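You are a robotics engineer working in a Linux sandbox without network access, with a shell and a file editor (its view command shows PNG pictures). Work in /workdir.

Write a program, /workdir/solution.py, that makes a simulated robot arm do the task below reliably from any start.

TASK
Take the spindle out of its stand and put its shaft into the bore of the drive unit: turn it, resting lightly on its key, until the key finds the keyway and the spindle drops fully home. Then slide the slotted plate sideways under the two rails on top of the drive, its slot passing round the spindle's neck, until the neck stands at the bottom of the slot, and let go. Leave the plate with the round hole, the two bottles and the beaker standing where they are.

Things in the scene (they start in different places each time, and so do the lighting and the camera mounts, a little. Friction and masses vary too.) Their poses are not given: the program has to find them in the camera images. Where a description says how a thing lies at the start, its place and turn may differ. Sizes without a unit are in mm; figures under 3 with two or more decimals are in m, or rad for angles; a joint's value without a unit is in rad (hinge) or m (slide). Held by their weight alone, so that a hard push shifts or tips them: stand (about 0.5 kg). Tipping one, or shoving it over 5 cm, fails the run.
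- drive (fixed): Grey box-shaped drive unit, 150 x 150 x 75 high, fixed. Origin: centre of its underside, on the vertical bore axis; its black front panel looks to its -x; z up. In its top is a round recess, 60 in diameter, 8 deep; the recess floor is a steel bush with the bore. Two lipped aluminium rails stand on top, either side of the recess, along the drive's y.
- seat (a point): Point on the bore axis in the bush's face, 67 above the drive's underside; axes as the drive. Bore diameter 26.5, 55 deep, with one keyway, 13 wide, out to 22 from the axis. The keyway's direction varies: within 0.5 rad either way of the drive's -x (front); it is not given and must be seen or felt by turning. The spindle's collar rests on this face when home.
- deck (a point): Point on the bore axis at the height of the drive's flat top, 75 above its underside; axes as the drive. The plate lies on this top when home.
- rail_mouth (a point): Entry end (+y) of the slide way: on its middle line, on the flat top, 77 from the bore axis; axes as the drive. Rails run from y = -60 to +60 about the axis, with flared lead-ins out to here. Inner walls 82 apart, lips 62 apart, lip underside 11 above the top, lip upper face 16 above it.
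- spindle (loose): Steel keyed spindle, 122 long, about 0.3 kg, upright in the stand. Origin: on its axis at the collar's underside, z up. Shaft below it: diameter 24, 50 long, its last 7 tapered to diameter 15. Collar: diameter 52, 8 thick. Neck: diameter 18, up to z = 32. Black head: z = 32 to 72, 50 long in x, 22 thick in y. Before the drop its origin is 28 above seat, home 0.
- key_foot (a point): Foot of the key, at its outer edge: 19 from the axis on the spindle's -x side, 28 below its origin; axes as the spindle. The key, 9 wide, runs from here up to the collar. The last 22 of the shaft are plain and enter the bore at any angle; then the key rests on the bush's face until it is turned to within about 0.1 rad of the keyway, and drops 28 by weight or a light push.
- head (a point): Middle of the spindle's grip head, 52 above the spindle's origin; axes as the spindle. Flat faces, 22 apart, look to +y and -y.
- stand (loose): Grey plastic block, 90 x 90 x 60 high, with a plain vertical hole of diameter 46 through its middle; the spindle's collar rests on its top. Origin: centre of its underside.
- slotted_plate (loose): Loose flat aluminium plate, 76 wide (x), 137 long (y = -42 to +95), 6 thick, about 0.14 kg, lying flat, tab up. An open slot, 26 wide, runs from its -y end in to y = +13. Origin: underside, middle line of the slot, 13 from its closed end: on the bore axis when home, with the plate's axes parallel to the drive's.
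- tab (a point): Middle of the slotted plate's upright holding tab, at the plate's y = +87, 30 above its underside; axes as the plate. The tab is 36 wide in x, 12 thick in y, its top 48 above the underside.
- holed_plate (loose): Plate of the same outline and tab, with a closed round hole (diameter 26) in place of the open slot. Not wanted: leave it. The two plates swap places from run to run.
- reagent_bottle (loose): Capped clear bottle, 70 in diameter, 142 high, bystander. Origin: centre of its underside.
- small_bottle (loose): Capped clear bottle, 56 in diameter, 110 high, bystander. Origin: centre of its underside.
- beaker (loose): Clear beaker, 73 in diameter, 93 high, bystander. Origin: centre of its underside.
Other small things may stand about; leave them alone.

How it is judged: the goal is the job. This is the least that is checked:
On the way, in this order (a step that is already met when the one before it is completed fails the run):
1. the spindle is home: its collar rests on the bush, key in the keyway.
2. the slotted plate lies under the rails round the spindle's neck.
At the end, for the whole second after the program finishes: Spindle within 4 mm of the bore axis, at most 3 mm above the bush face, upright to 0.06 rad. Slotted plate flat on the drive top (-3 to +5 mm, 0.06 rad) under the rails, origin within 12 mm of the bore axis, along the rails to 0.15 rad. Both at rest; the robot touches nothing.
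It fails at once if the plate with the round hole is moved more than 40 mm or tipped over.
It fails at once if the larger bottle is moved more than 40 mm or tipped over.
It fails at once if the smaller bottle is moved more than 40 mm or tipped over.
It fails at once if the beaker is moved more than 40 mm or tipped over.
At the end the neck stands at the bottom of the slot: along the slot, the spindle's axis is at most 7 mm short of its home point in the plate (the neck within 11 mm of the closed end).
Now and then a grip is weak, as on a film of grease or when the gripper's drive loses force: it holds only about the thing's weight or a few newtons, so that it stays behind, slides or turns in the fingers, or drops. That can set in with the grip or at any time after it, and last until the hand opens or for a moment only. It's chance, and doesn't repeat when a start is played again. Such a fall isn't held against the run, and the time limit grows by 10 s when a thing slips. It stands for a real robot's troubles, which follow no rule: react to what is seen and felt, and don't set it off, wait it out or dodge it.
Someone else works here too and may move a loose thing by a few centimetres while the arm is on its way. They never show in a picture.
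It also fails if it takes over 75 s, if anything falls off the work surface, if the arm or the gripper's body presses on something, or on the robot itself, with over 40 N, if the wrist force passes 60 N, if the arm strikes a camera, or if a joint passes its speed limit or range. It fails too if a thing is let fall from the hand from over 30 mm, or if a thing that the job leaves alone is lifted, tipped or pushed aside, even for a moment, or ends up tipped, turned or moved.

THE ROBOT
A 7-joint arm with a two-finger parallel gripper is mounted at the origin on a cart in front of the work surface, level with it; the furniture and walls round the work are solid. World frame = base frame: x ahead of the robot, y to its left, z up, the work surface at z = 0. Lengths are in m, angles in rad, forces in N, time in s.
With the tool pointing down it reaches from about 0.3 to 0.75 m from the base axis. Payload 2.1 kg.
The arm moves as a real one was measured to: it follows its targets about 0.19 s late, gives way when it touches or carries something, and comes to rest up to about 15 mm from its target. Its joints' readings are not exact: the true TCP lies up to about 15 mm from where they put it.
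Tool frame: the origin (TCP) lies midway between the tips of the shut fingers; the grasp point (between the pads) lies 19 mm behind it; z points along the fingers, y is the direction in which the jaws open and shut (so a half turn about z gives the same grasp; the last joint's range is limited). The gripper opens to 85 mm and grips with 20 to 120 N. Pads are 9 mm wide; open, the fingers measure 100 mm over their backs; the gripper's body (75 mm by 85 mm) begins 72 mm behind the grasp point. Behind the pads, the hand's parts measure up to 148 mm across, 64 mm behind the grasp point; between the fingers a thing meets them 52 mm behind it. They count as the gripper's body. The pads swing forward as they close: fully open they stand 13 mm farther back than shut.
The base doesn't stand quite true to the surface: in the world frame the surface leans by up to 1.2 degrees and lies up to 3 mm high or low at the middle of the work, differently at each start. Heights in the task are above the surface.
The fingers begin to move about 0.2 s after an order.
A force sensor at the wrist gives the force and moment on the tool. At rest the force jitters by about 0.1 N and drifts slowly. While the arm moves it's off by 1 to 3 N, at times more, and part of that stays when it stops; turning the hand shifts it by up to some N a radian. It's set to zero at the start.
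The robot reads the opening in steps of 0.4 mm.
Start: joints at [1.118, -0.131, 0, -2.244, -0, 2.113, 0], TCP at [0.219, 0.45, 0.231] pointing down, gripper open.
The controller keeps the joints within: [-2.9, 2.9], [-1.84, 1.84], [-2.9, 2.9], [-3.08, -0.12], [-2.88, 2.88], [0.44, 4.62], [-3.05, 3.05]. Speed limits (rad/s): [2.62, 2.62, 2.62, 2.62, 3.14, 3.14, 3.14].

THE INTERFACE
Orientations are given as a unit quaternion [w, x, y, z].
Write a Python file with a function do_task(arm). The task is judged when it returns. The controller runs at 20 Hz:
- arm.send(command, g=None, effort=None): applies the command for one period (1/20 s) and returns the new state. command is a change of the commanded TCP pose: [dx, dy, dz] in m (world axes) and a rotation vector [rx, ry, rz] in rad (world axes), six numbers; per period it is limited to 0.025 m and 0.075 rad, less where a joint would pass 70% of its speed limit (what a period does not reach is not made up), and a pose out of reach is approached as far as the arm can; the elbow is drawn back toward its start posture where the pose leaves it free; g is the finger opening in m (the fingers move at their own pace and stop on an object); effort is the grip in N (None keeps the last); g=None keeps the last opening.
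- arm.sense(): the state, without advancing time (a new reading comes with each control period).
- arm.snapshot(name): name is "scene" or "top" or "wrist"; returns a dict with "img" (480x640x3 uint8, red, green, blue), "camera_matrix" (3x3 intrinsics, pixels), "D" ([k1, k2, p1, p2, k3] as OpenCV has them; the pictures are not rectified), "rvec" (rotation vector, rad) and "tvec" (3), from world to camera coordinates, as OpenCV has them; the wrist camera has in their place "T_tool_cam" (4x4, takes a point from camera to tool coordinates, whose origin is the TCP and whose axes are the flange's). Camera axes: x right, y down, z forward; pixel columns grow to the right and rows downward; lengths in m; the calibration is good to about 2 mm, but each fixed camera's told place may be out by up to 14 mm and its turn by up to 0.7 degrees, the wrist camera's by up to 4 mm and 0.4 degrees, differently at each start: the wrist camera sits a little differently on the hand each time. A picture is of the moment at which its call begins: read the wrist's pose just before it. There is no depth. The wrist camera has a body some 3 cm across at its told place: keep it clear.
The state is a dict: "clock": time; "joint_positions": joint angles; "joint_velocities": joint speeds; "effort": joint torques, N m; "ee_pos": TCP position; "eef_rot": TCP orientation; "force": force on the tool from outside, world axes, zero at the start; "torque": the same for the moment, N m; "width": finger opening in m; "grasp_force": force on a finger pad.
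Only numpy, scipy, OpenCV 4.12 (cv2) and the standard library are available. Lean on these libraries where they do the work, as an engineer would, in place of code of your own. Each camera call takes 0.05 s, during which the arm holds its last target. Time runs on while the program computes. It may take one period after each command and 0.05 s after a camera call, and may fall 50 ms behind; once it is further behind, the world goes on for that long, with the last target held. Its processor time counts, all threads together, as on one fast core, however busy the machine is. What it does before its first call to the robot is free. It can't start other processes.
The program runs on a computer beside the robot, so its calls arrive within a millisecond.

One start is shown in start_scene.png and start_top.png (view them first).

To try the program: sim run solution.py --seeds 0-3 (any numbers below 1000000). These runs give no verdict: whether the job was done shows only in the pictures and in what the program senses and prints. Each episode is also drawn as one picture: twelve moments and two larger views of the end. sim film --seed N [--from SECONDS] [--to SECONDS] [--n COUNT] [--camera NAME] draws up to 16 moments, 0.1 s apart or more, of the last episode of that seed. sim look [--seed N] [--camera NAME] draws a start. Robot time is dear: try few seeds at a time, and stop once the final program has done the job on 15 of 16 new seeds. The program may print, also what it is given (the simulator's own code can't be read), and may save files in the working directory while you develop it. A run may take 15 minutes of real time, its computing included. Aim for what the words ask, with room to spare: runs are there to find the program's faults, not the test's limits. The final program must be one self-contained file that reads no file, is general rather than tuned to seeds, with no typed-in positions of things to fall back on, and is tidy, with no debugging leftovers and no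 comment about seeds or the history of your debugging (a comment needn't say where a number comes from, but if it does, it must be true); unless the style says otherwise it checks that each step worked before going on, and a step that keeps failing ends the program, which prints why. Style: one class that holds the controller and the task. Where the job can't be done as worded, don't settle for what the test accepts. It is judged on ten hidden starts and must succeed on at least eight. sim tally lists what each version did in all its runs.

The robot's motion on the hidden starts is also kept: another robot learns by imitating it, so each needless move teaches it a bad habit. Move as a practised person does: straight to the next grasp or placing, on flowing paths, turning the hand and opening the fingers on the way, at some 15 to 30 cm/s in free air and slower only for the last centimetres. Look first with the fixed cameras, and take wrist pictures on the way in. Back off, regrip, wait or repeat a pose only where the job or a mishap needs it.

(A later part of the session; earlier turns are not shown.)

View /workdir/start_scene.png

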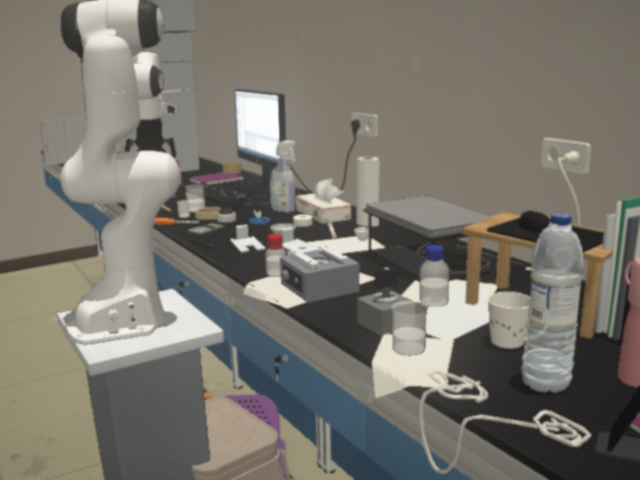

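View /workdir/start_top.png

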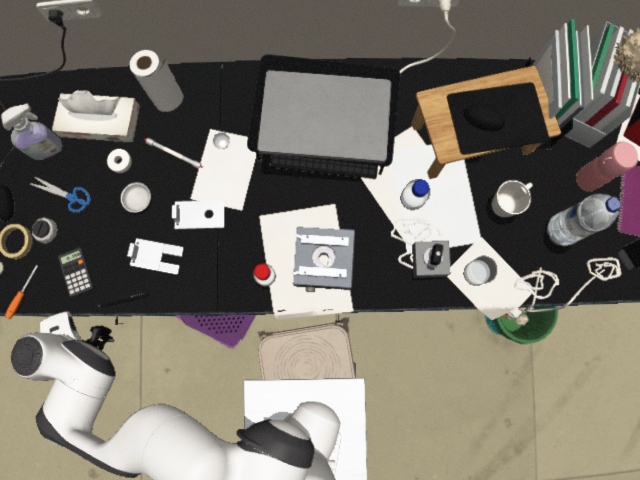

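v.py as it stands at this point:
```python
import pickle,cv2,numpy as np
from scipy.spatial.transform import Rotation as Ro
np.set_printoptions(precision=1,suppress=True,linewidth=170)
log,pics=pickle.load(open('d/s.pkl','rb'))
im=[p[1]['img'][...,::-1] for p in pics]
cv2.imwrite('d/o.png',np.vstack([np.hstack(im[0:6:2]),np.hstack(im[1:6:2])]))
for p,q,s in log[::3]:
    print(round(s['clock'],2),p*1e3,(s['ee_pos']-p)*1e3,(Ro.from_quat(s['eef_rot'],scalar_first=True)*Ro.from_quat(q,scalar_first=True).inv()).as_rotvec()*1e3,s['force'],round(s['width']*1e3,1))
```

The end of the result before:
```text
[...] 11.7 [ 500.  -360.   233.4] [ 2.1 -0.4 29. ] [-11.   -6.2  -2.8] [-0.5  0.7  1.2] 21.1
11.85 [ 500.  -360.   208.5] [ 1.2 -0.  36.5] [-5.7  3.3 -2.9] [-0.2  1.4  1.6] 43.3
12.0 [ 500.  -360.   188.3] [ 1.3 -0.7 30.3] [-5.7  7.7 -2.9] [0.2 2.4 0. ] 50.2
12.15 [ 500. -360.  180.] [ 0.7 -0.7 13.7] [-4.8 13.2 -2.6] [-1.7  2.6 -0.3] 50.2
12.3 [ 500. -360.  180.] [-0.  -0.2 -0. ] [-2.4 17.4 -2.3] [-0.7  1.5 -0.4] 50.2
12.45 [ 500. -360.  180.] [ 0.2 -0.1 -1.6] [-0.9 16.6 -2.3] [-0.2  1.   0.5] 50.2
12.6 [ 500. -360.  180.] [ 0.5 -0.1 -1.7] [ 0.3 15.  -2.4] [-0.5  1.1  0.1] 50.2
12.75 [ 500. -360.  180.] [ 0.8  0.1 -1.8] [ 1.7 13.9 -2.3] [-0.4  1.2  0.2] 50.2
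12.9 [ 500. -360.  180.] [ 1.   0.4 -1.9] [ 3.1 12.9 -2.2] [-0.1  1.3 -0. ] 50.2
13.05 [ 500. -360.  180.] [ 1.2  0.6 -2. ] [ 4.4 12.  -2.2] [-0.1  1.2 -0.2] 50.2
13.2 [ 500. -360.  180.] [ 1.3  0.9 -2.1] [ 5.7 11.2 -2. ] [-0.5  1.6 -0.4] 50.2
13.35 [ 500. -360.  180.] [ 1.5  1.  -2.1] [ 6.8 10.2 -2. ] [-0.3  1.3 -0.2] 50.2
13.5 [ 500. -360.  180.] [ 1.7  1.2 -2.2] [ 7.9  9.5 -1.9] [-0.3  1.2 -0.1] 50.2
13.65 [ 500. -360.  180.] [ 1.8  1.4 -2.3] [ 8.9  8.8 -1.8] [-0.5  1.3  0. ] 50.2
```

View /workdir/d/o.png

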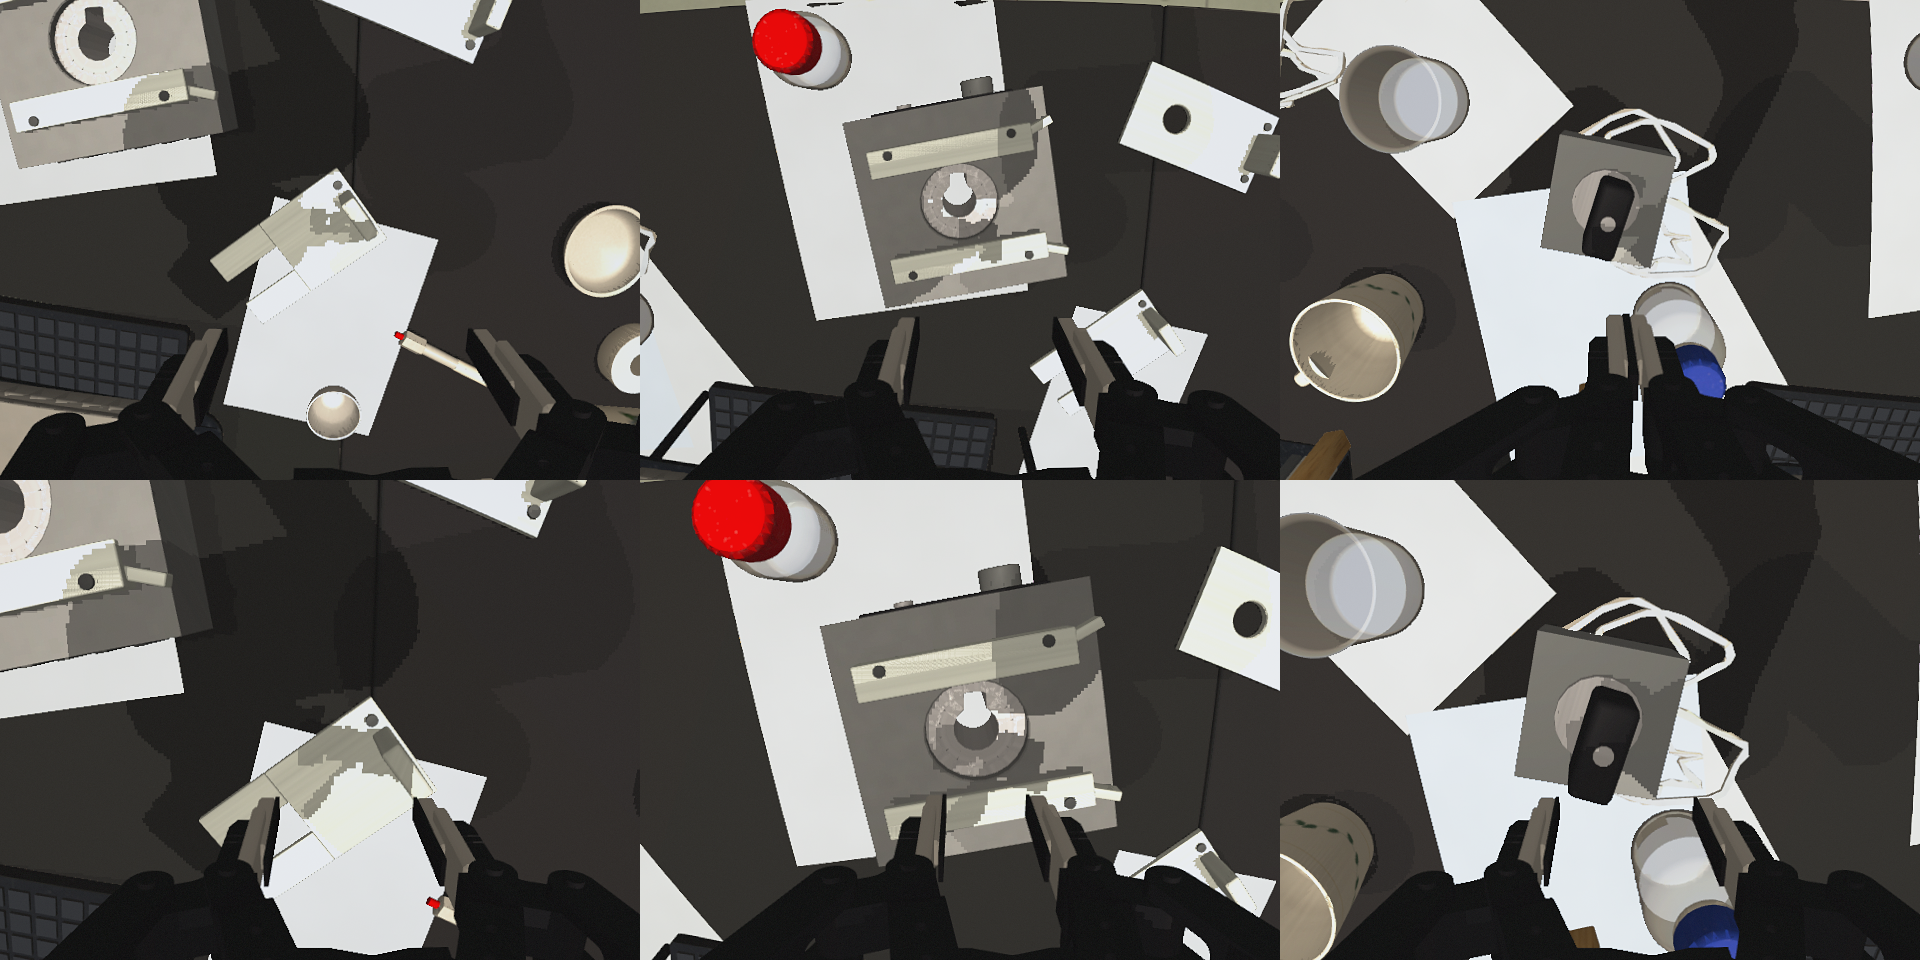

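```bash
cd /workdir; cat > v.py <<'E'
import pickle,cv2,numpy as np
log,pics=pickle.load(open('d/s.pkl','rb'))
im=[p[1]['img'][...,::-1] for p in pics]
def z(i,x,y,w,h,f): return cv2.resize(cv2.convertScaleAbs(im[i][y:y+h,x:x+w],alpha=1.15),None,fx=f,fy=f,interpolation=cv2.INTER_CUBIC)
cv2.imwrite('d/o.png',np.vstack([np.hstack([z(3,170,70,330,300,3),z(5,220,120,220+27,225,4)[:,:988]]),np.hstack([z(1,180,190,330,240,3),z(0,0,0,247,180,4)])]))
E
python3 v.py
```

View /workdir/d/o.png

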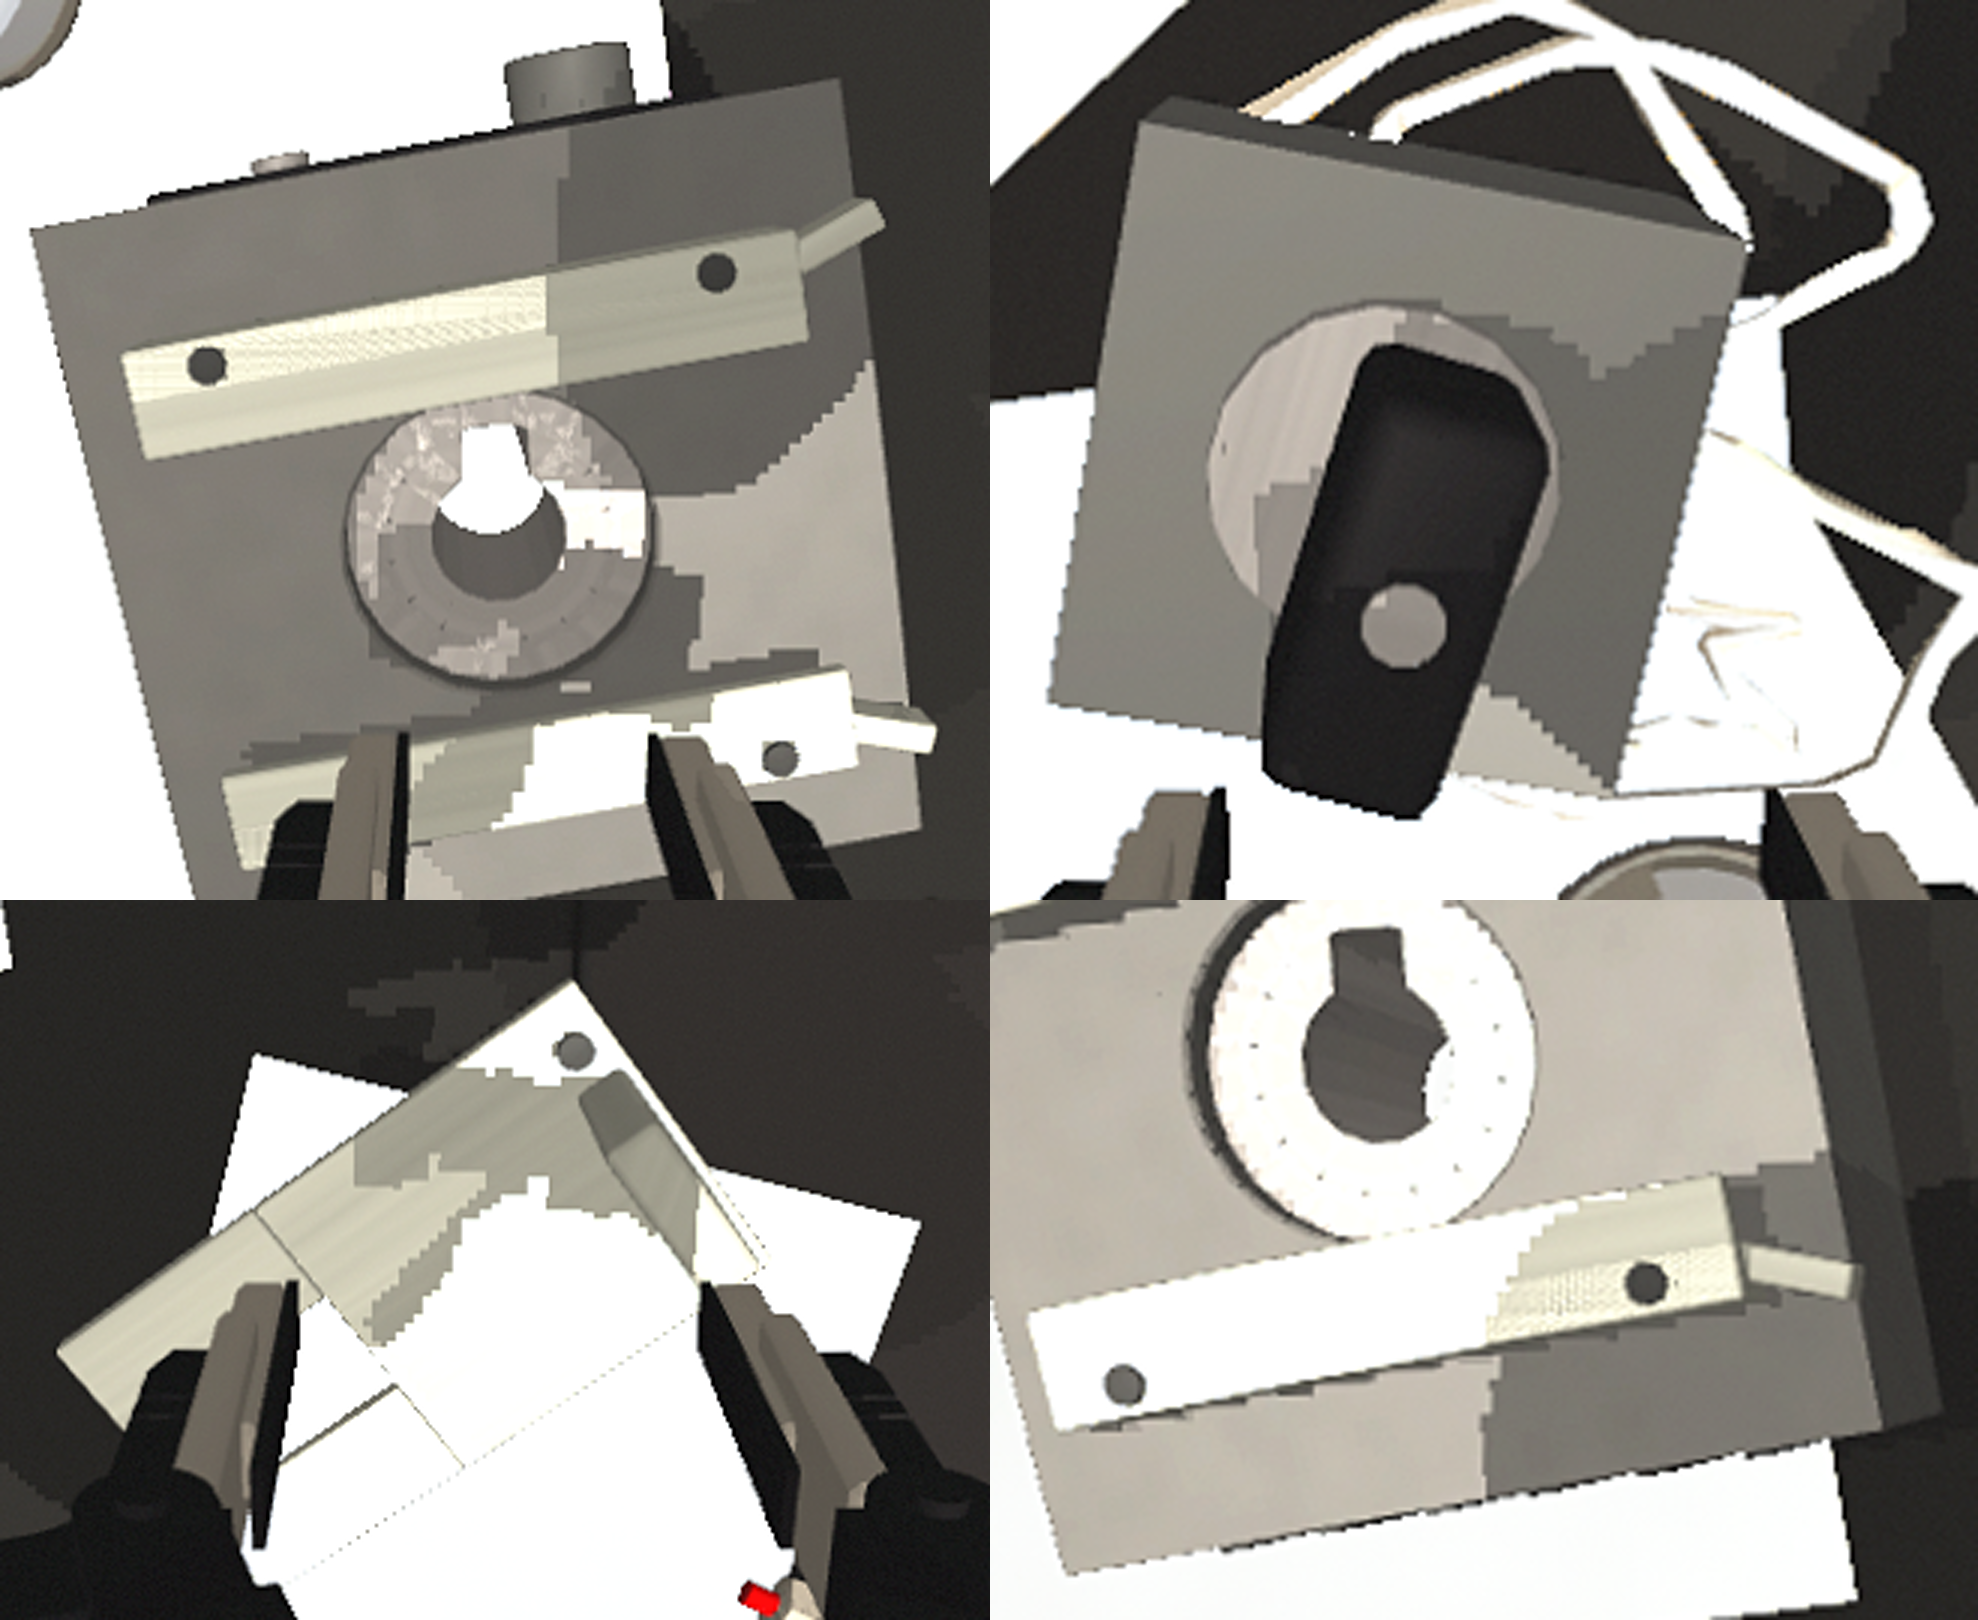

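```bash
cd /workdir; cat > vis.py <<'E'
import cv2
import numpy as np
from scipy.spatial.transform import Rotation

cv2.setNumThreads(1)
MM = 1e-3
UP = np.array([0.0, 0.0, 1.0])


# ---------------------------------------------------------------- poses (4x4)

def pose(position=(0, 0, 0), rotvec=(0, 0, 0)):
    T = np.eye(4)
    T[:3, :3] = cv2.Rodrigues(np.array(rotvec, float))[0]
    T[:3, 3] = position
    return T


def inv(T):
    return np.linalg.inv(T)


def apply(T, points):
    return np.asarray(points) @ T[:3, :3].T + T[:3, 3]


def yaw_of(T):
    return np.arctan2(T[1, 0], T[0, 0])


def wrap(angle):
    return (angle + np.pi) % (2 * np.pi) - np.pi


def minus(A, B):
    """Shift and turn (six numbers, world axes) that take pose B to pose A."""
    turn = Rotation.from_matrix(A[:3, :3] @ B[:3, :3].T, ).as_rotvec()
    return np.r_[A[:3, 3] - B[:3, 3], turn]


def plus(T, step):
    moved = pose(T[:3, 3] + step[:3], step[3:])
    moved[:3, :3] = moved[:3, :3] @ T[:3, :3]
    return moved


# ---------------------------------------------------------------- edge models
# An edge sample is a row: point, tangent, and the normals of the two faces that meet there.

def line(a, b, face, other=None, step=4.0):
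    a, b = np.array(a, float), np.array(b, float)
    length = np.linalg.norm(b - a)
    n = max(2, round(length / step))
    points = a + np.outer((np.arange(n) + 0.5) / n, b - a)
    rest = np.r_[(b - a) / length, face, face if other is None else other]
    return np.c_[points * MM, np.tile(rest, (n, 1))]


def outline(corners, z, step=4.0, underside=False):
    """Upper (or lower) rim of an upright prism; corners run anticlockwise."""
    rows = []
    for a, b in zip(corners, corners[1:] + corners[:1]):
        side = np.array([b[1] - a[1], a[0] - b[0], 0.0])
        rows.append(line((*a, z), (*b, z), side / np.linalg.norm(side) if underside else UP, step=step))
    return np.vstack(rows)


def rectangle(x0, x1, y0, y1):
    return [(x0, y0), (x1, y0), (x1, y1), (x0, y1)]


def circle(x, y, z, radius, n, span=np.pi):
    a = ((np.arange(n) + 0.5) / n * 2 - 1) * span
    c, s, o = np.cos(a), np.sin(a), np.zeros(n)
    return np.c_[(x + radius * c) * MM, (y + radius * s) * MM, (z + o) * MM, -s, c, o, np.tile(np.r_[UP, UP], (n, 1))]


def box_edges(low, high, step):
    """The twelve edges of a box."""
    rows, ends, axes = [], np.array([low, high], float), np.eye(3)
    for k in range(3):
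        i, j = (k + 1) % 3, (k + 2) % 3
        for u, v in np.ndindex(2, 2):
            a, b = ends.copy()
            a[i] = b[i] = ends[u, i]
            a[j] = b[j] = ends[v, j]
            rows.append(line(a, b, (2 * u - 1) * axes[i], (2 * v - 1) * axes[j], step))
    return np.vstack(rows)


def blocked(eye, points, boxes):
    """Which points are hidden from the eye by one of the axis-parallel boxes."""
    t = (boxes[:, :, None, :] - eye) / (points - eye + 1e-12)
    enter, leave = t.min(1).max(-1), t.max(1).min(-1)
    return ((enter < leave) & (enter < 0.99) & (leave > 0)).any(0)


class Shape:
    """Edges of a thing: sharp ones, ones that show only as silhouette, and the boxes that hide them."""

    def __init__(self, sharp, boxes, silhouette=()):
        self.edges = np.vstack([*sharp, *silhouette])
        self.sharp = np.arange(len(self.edges)) < sum(map(len, sharp))
        self.boxes = np.array(boxes, float) * MM

    def visible(self, T, eye):
        """World points and tangents of the edges that face the eye when the thing is at T."""
        eye = apply(inv(T), eye)
        points, tangents, face, other = np.split(self.edges, 4, axis=1)
        a, b = ((eye - points) * face).sum(1) > 0, ((eye - points) * other).sum(1) > 0
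        keep = np.where(self.sharp, a | b, a ^ b) & ~blocked(eye, points, self.boxes)
        return apply(T, points[keep]), tangents[keep] @ T[:3, :3].T


def plate_shape(corners, marks):
    return Shape([outline(corners, 6), outline(corners, 0, 8, underside=True), *marks,
                  circle(-29, 87, 7, 3.3, 8), circle(29, 87, 7, 3.3, 8),
                  box_edges((-18, 81, 6), (18, 93, 48), 6)],
                 [[(-17.5, 81.5, 6), (17.5, 92.5, 47.5)]])


DRIVE = Shape(
    [outline(rectangle(-75, 75, -75, 75), 75, 6), circle(0, 0, 75, 30, 36), circle(0, 0, 67, 13.25, 16, 2.1),
     outline(rectangle(31, 51, -60, 60), 91, 5), outline(rectangle(-51, -31, -60, 60), 91, 5),
     *[circle(x, y, 92, 3.3, 8) for x in (-46, 46) for y in (-45, 45)]],
    [[(31, -60, 86), (51, 60, 90.5)], [(-51, -60, 86), (-31, 60, 90.5)]])
KEYWAY = np.vstack([line((-12, 6.5, 67), (-22, 6.5, 67), UP, step=1), line((-12, -6.5, 67), (-22, -6.5, 67), UP, step=1),
                    line((-22, -6, 67), (-22, 6, 67), UP, step=2)])
SPINDLE = Shape([circle(0, 0, 8, 26, 48), circle(0, 0, 72.5, 5, 16)],
                [[(-24, -10.5, 32), (24, 10.5, 71.5)], [(-8, -8, 8), (8, 8, 32)]],
                [box_edges((-24.2, -10.2, 33), (24.2, 10.2, 71), 3)])
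STAND = Shape([outline(rectangle(-45, 45, -45, 45), 60)], [[(-25, -11, 92), (25, 11, 132)]])
SLOTTED = plate_shape([(-38, -42), (-13, -42), (-13, 13), (13, 13), (13, -42), (38, -42), (38, 95), (-38, 95)], [])
HOLED = plate_shape(rectangle(-38, 38, -42, 95), [circle(0, 0, 6, 13, 20)])


# ---------------------------------------------------------------- pictures

class View:
    """One picture with its camera's pose, and the solids (pose, boxes) that block part of it."""

    def __init__(self, shot, tool=None, blockers=()):
        self.image, self.K, self.D = shot["img"], shot["camera_matrix"], shot["D"]
        self.to_camera = pose(shot["tvec"], shot["rvec"]) if tool is None else inv(tool @ shot["T_tool_cam"])
        self.eye = inv(self.to_camera)[:3, 3]
        self.blockers = list(blockers)
        self.smooth = cv2.GaussianBlur(self.image.astype(np.float32), (5, 5), 0.7)

    def project(self, points):
        """Pixels of world points, and their derivatives by the points."""
        pixels, jac = cv2.projectPoints(apply(self.to_camera, points), np.zeros(3), np.zeros(3), self.K, self.D)
        return pixels[:, 0], jac[:, 3:6].reshape(-1, 2, 3) @ self.to_camera[:3, :3]

    def clear(self, points):
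        """Which world points are inside the picture and not blocked."""
        local = apply(self.to_camera, points)
        pixels = (local @ self.K.T)[:, :2] / np.maximum(local[:, 2:], 1e-6)
        keep = (np.abs(pixels - (320, 240)) < (326, 240)).all(1)
        for T, boxes in self.blockers:
            back = inv(T)
            keep &= ~blocked(apply(back, self.eye), apply(back, points), boxes)
        return keep

    def edges(self, shape, T):
        points, tangents = shape.visible(T, self.eye)
        keep = self.clear(points)
        return points[keep], tangents[keep]

    def contrast(self, points, tangents, offsets):
        """Edge strength across each sample at the given pixel offsets; also the pixels and the offset's derivative."""
        pixels, jac = self.project(points)
        along = np.einsum("nij,nj->ni", jac, tangents)
        along /= np.linalg.norm(along, axis=1, keepdims=True) + 1e-9
        across = along[:, ::-1] * (1, -1)
        steps = np.r_[offsets[0] - 1, offsets, offsets[-1] + 1]
        grid = pixels[:, None] + steps[None, :, None] * across[:, None]
        profile = sum(cv2.remap(self.smooth, (grid + k * along[:, None]).astype(np.float32), None, cv2.INTER_LINEAR,
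                                borderMode=cv2.BORDER_REPLICATE) for k in (-1.5, 0, 1.5)) / 3
        strength = np.linalg.norm(profile[:, 2:] - profile[:, :-2], axis=2)
        return strength, np.einsum("ni,nij->nj", across, jac)

    def plan(self, corner, size, cell):
        """The picture mapped on to a level plane: columns run along x and rows along y from the corner."""
        to_ray = self.to_camera[:3] @ np.array([[cell, 0, corner[0]], [0, cell, corner[1]], [0, 0, corner[2]], [0, 0, 1]])
        maps = cv2.initUndistortRectifyMap(self.K, self.D, np.linalg.inv(to_ray), np.eye(3), size, cv2.CV_32FC1)
        return cv2.remap(self.smooth, *maps, cv2.INTER_LINEAR, borderMode=cv2.BORDER_REPLICATE)

    def search(self, shape, guess, reach, turns, cell, count=1):
        """Best matches of edge directions over level shifts (+-reach in x, y) and turns of the guessed pose."""
        level = apply(guess, shape.edges[:, :3])[:, 2].mean()

        def flatten(points):
            return (self.eye + (points - self.eye) * (level - self.eye[2]) / (points[:, 2:] - self.eye[2]))[:, :2]

        poses = [plus(guess, np.r_[0, 0, 0, 0, 0, turn]) for turn in turns]
        edges = [shape.visible(T, self.eye) for T in poses]
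        flats = [flatten(points) for points, _ in edges]
        low, high = np.vstack(flats).min(0) - cell, np.vstack(flats).max(0) + cell
        size = np.ceil((high - low) / cell).astype(int) + 1
        pad = np.round(np.broadcast_to(reach, 2) / cell).astype(int)
        plan = self.plan(np.r_[low - pad * cell, level], tuple(size + 2 * pad), cell)
        gx, gy = cv2.Sobel(plan, -1, 1, 0, scale=0.25), cv2.Sobel(plan, -1, 0, 1, scale=0.25)
        field = np.dstack([(gx * gx - gy * gy).sum(2), 2 * (gx * gy).sum(2)])
        field /= np.linalg.norm(field, axis=2, keepdims=True) + EDGE_FLOOR ** 2
        found = []
        for T, (points, tangents), flat in zip(poses, edges, flats):
            run = flatten(points + MM * tangents) - flat
            angle = 2 * np.arctan2(run[:, 1], run[:, 0])
            column, row = np.round((flat - low) / cell).astype(int).T
            template = np.zeros((size[1], size[0], 2), np.float32)
            np.add.at(template, (row, column), -np.c_[np.cos(angle), np.sin(angle)] / len(angle))
            scores = cv2.matchTemplate(field, template, cv2.TM_CCORR)
            for _ in range(count):
                _, score, _, at = cv2.minMaxLoc(scores)
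                found.append((score, plus(T, np.r_[(at - pad) * cell, 0, 0, 0, 0])))
                cv2.circle(scores, at, round(0.02 / cell), -1, -1)
        return sorted(found, key=lambda match: -match[0])

    def fit(self, shape, start, slack, prior=None, spreads=(4, 2.5, 1.5, 1, 1)):
        """Pull the shape's edges on to the picture's. Slack: how far (six numbers, in the thing's axes) the pose may
        be from the prior. Returns the pose, the share of edge samples that match, and the number in view."""
        T, prior = start, start if prior is None else prior
        points, tangents = self.edges(shape, T)
        if len(points) < 20:
            return T, 0.0, len(points)
        points, tangents = apply(inv(T), points), tangents @ T[:3, :3]
        stiffness = np.kron(np.eye(2), prior[:3, :3].T) / np.array(slack)[:, None]
        offsets, rows = np.arange(-9.0, 10.0), np.arange(len(points))
        for spread in spreads:
            world = apply(T, points)
            strength, shift = self.contrast(world, tangents @ T[:3, :3].T, offsets)
            left, middle, right = strength[:, :-2], strength[:, 1:-1], strength[:, 2:]
            peaks = (middle >= left) & (middle > right) & (middle > 0.5 * EDGE_FLOOR)
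            merit = peaks * middle / (middle + 2 * EDGE_FLOOR) / (1 + (offsets[1:-1] / spread) ** 2) ** 2
            k = merit.argmax(1)
            l, m, r = left[rows, k], middle[rows, k], right[rows, k]
            miss = offsets[k + 1] + np.clip(0.5 * (r - l) / np.maximum(2 * m - l - r, 1e-6), -0.5, 0.5)
            weight = np.sqrt(merit[rows, k])
            A = np.c_[shift, np.cross(world - T[:3, 3], shift)] * weight[:, None]
            step = np.linalg.lstsq(np.r_[A, stiffness], np.r_[miss * weight, stiffness @ minus(prior, T)], rcond=None)[0]
            T = plus(T, step)
        return T, float(np.mean(peaks[rows, k] & (np.abs(miss) < 1.3))), len(points)


EDGE_FLOOR = 12.0
E
cat > dbg.py <<'E'
import cv2,numpy as np,pickle
from vis import *
np.set_printoptions(precision=3,suppress=True,linewidth=170)
def draw(im,v,shape,T,col,f):
    p,_=v.edges(shape,T)
    if len(p):
        for u in v.project(p)[0]: cv2.circle(im,tuple(np.round(((u+.5)*f-.5)*4).astype(int)),4,col,-1,cv2.LINE_AA,2)
def big(v,f): return cv2.resize(v.image[...,::-1],None,fx=f,fy=f,interpolation=cv2.INTER_CUBIC)
def tool(s): return pose(s['ee_pos'],Rotation.from_quat(s['eef_rot'],scalar_first=True).as_rotvec())
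def ps(T): return np.r_[T[:3,3]*1e3,T[:2,2],yaw_of(T)]
E
cat > v.py <<'E'
from dbg import *
log,pics=pickle.load(open('d/s.pkl','rb'))
top=View(pickle.load(open('d/c8.pkl','rb'))['top'])
import time
res={}
for n,sh,z,tn in (('drive',DRIVE,0,np.arange(-1.5,1.5,.08)),('sl',SLOTTED,0,np.arange(-3.14,3.14,.08)),('ho',HOLED,0,np.arange(-3.14,3.14,.08)),('stand',STAND,0,np.arange(-.8,.8,.1)),('sp',SPINDLE,.06,np.arange(-1.5,1.5,.15))):
    t=time.time();f=top.search(sh,pose((.53,0,z)),(.2,.45),tn,.003);t=time.time()-t
    T,q,k=top.fit(sh,f[0][1],(.02,.02,1e-4,1e-4,1e-4,.2),spreads=(2,1.5,1,1))
    print(n,t,[round(a[0],2) for a in f[:5]],ps(T),q); res[n]=T
ims=[]
for i,n,sh in ((2,'drive',DRIVE),(3,'drive',DRIVE),(4,'sp',SPINDLE),(5,'sp',SPINDLE),(0,'sl',SLOTTED),(1,'sl',SLOTTED)):
    v=View(pics[i][1],tool(pics[i][0]))
    t=time.time();f=v.search(sh,res[n],.045,np.arange(-.3,.31,.06),.0015);t1=time.time()
    T,q,k=v.fit(sh,f[0][1],(.02,.02,.01,.02,.02,.2),spreads=(5,4,3,2.5,1.5,1,1));print(n,t1-t,time.time()-t1,f[0][0],ps(T),q,k)
    im=big(v,2.5);draw(im,v,sh,T,(0,0,255),2.5);ims.append(im[200:1050,450:1300])
cv2.imwrite('d/o.png',np.vstack([np.hstack(ims[::2]),np.hstack(ims[1::2])]))
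E
python3 v.py
```

View /workdir/d/o.png

```text
drive 0.29179978370666504 [0.73, 0.58, 0.52, 0.45, 0.4] [494.046  39.554   0.001   0.     -0.      0.168] 0.976027397260274
sl 0.5448746681213379 [0.62, 0.57, 0.54, 0.53, 0.52] [430.202 239.213   0.002   0.     -0.     -0.353] 0.8623853211009175
ho 0.44219088554382324 [0.77, 0.69, 0.69, 0.64, 0.63] [430.416 239.137   0.002   0.     -0.     -0.351] 0.9609756097560975
stand 0.07709193229675293 [0.84, 0.73, 0.71, 0.61, 0.58] [ 496.022 -365.76    -0.       0.      -0.      -0.196] 0.9318181818181818
sp 0.08593201637268066 [0.61, 0.58, 0.57, 0.55, 0.54] [ 495.769 -366.504   59.999   -0.       0.      -0.389] 0.8503937007874016
drive 0.03459024429321289 0.007834911346435547 0.8036059141159058 [502.118  35.495   4.939  -0.01    0.009   0.166] 0.9727891156462585 294
drive 0.03364133834838867 0.00807642936706543 0.6707212328910828 [501.299  37.694   5.315  -0.011   0.01    0.17 ] 0.8972602739726028 292
sp 0.015949010848999023 0.00452733039855957 0.8484119772911072 [ 497.226 -370.94    61.397    0.011    0.022   -0.286] 0.97 100
sp 0.0167849063873291 0.0043675899505615234 0.8059421181678772 [ 497.95  -369.372   62.544    0.013    0.023   -0.289] 0.9690721649484536 97
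sl 0.027495861053466797 0.0041811466217041016 0.35065144300460815 [441.276 237.167   2.426  -0.006  -0.004  -0.346] 0.8571428571428571 84
sl 0.027523040771484375 0.0036470890045166016 0.16364844143390656 [440.641 235.45    9.288  -0.004  -0.007  -0.338] 0.6808510638297872 47
```

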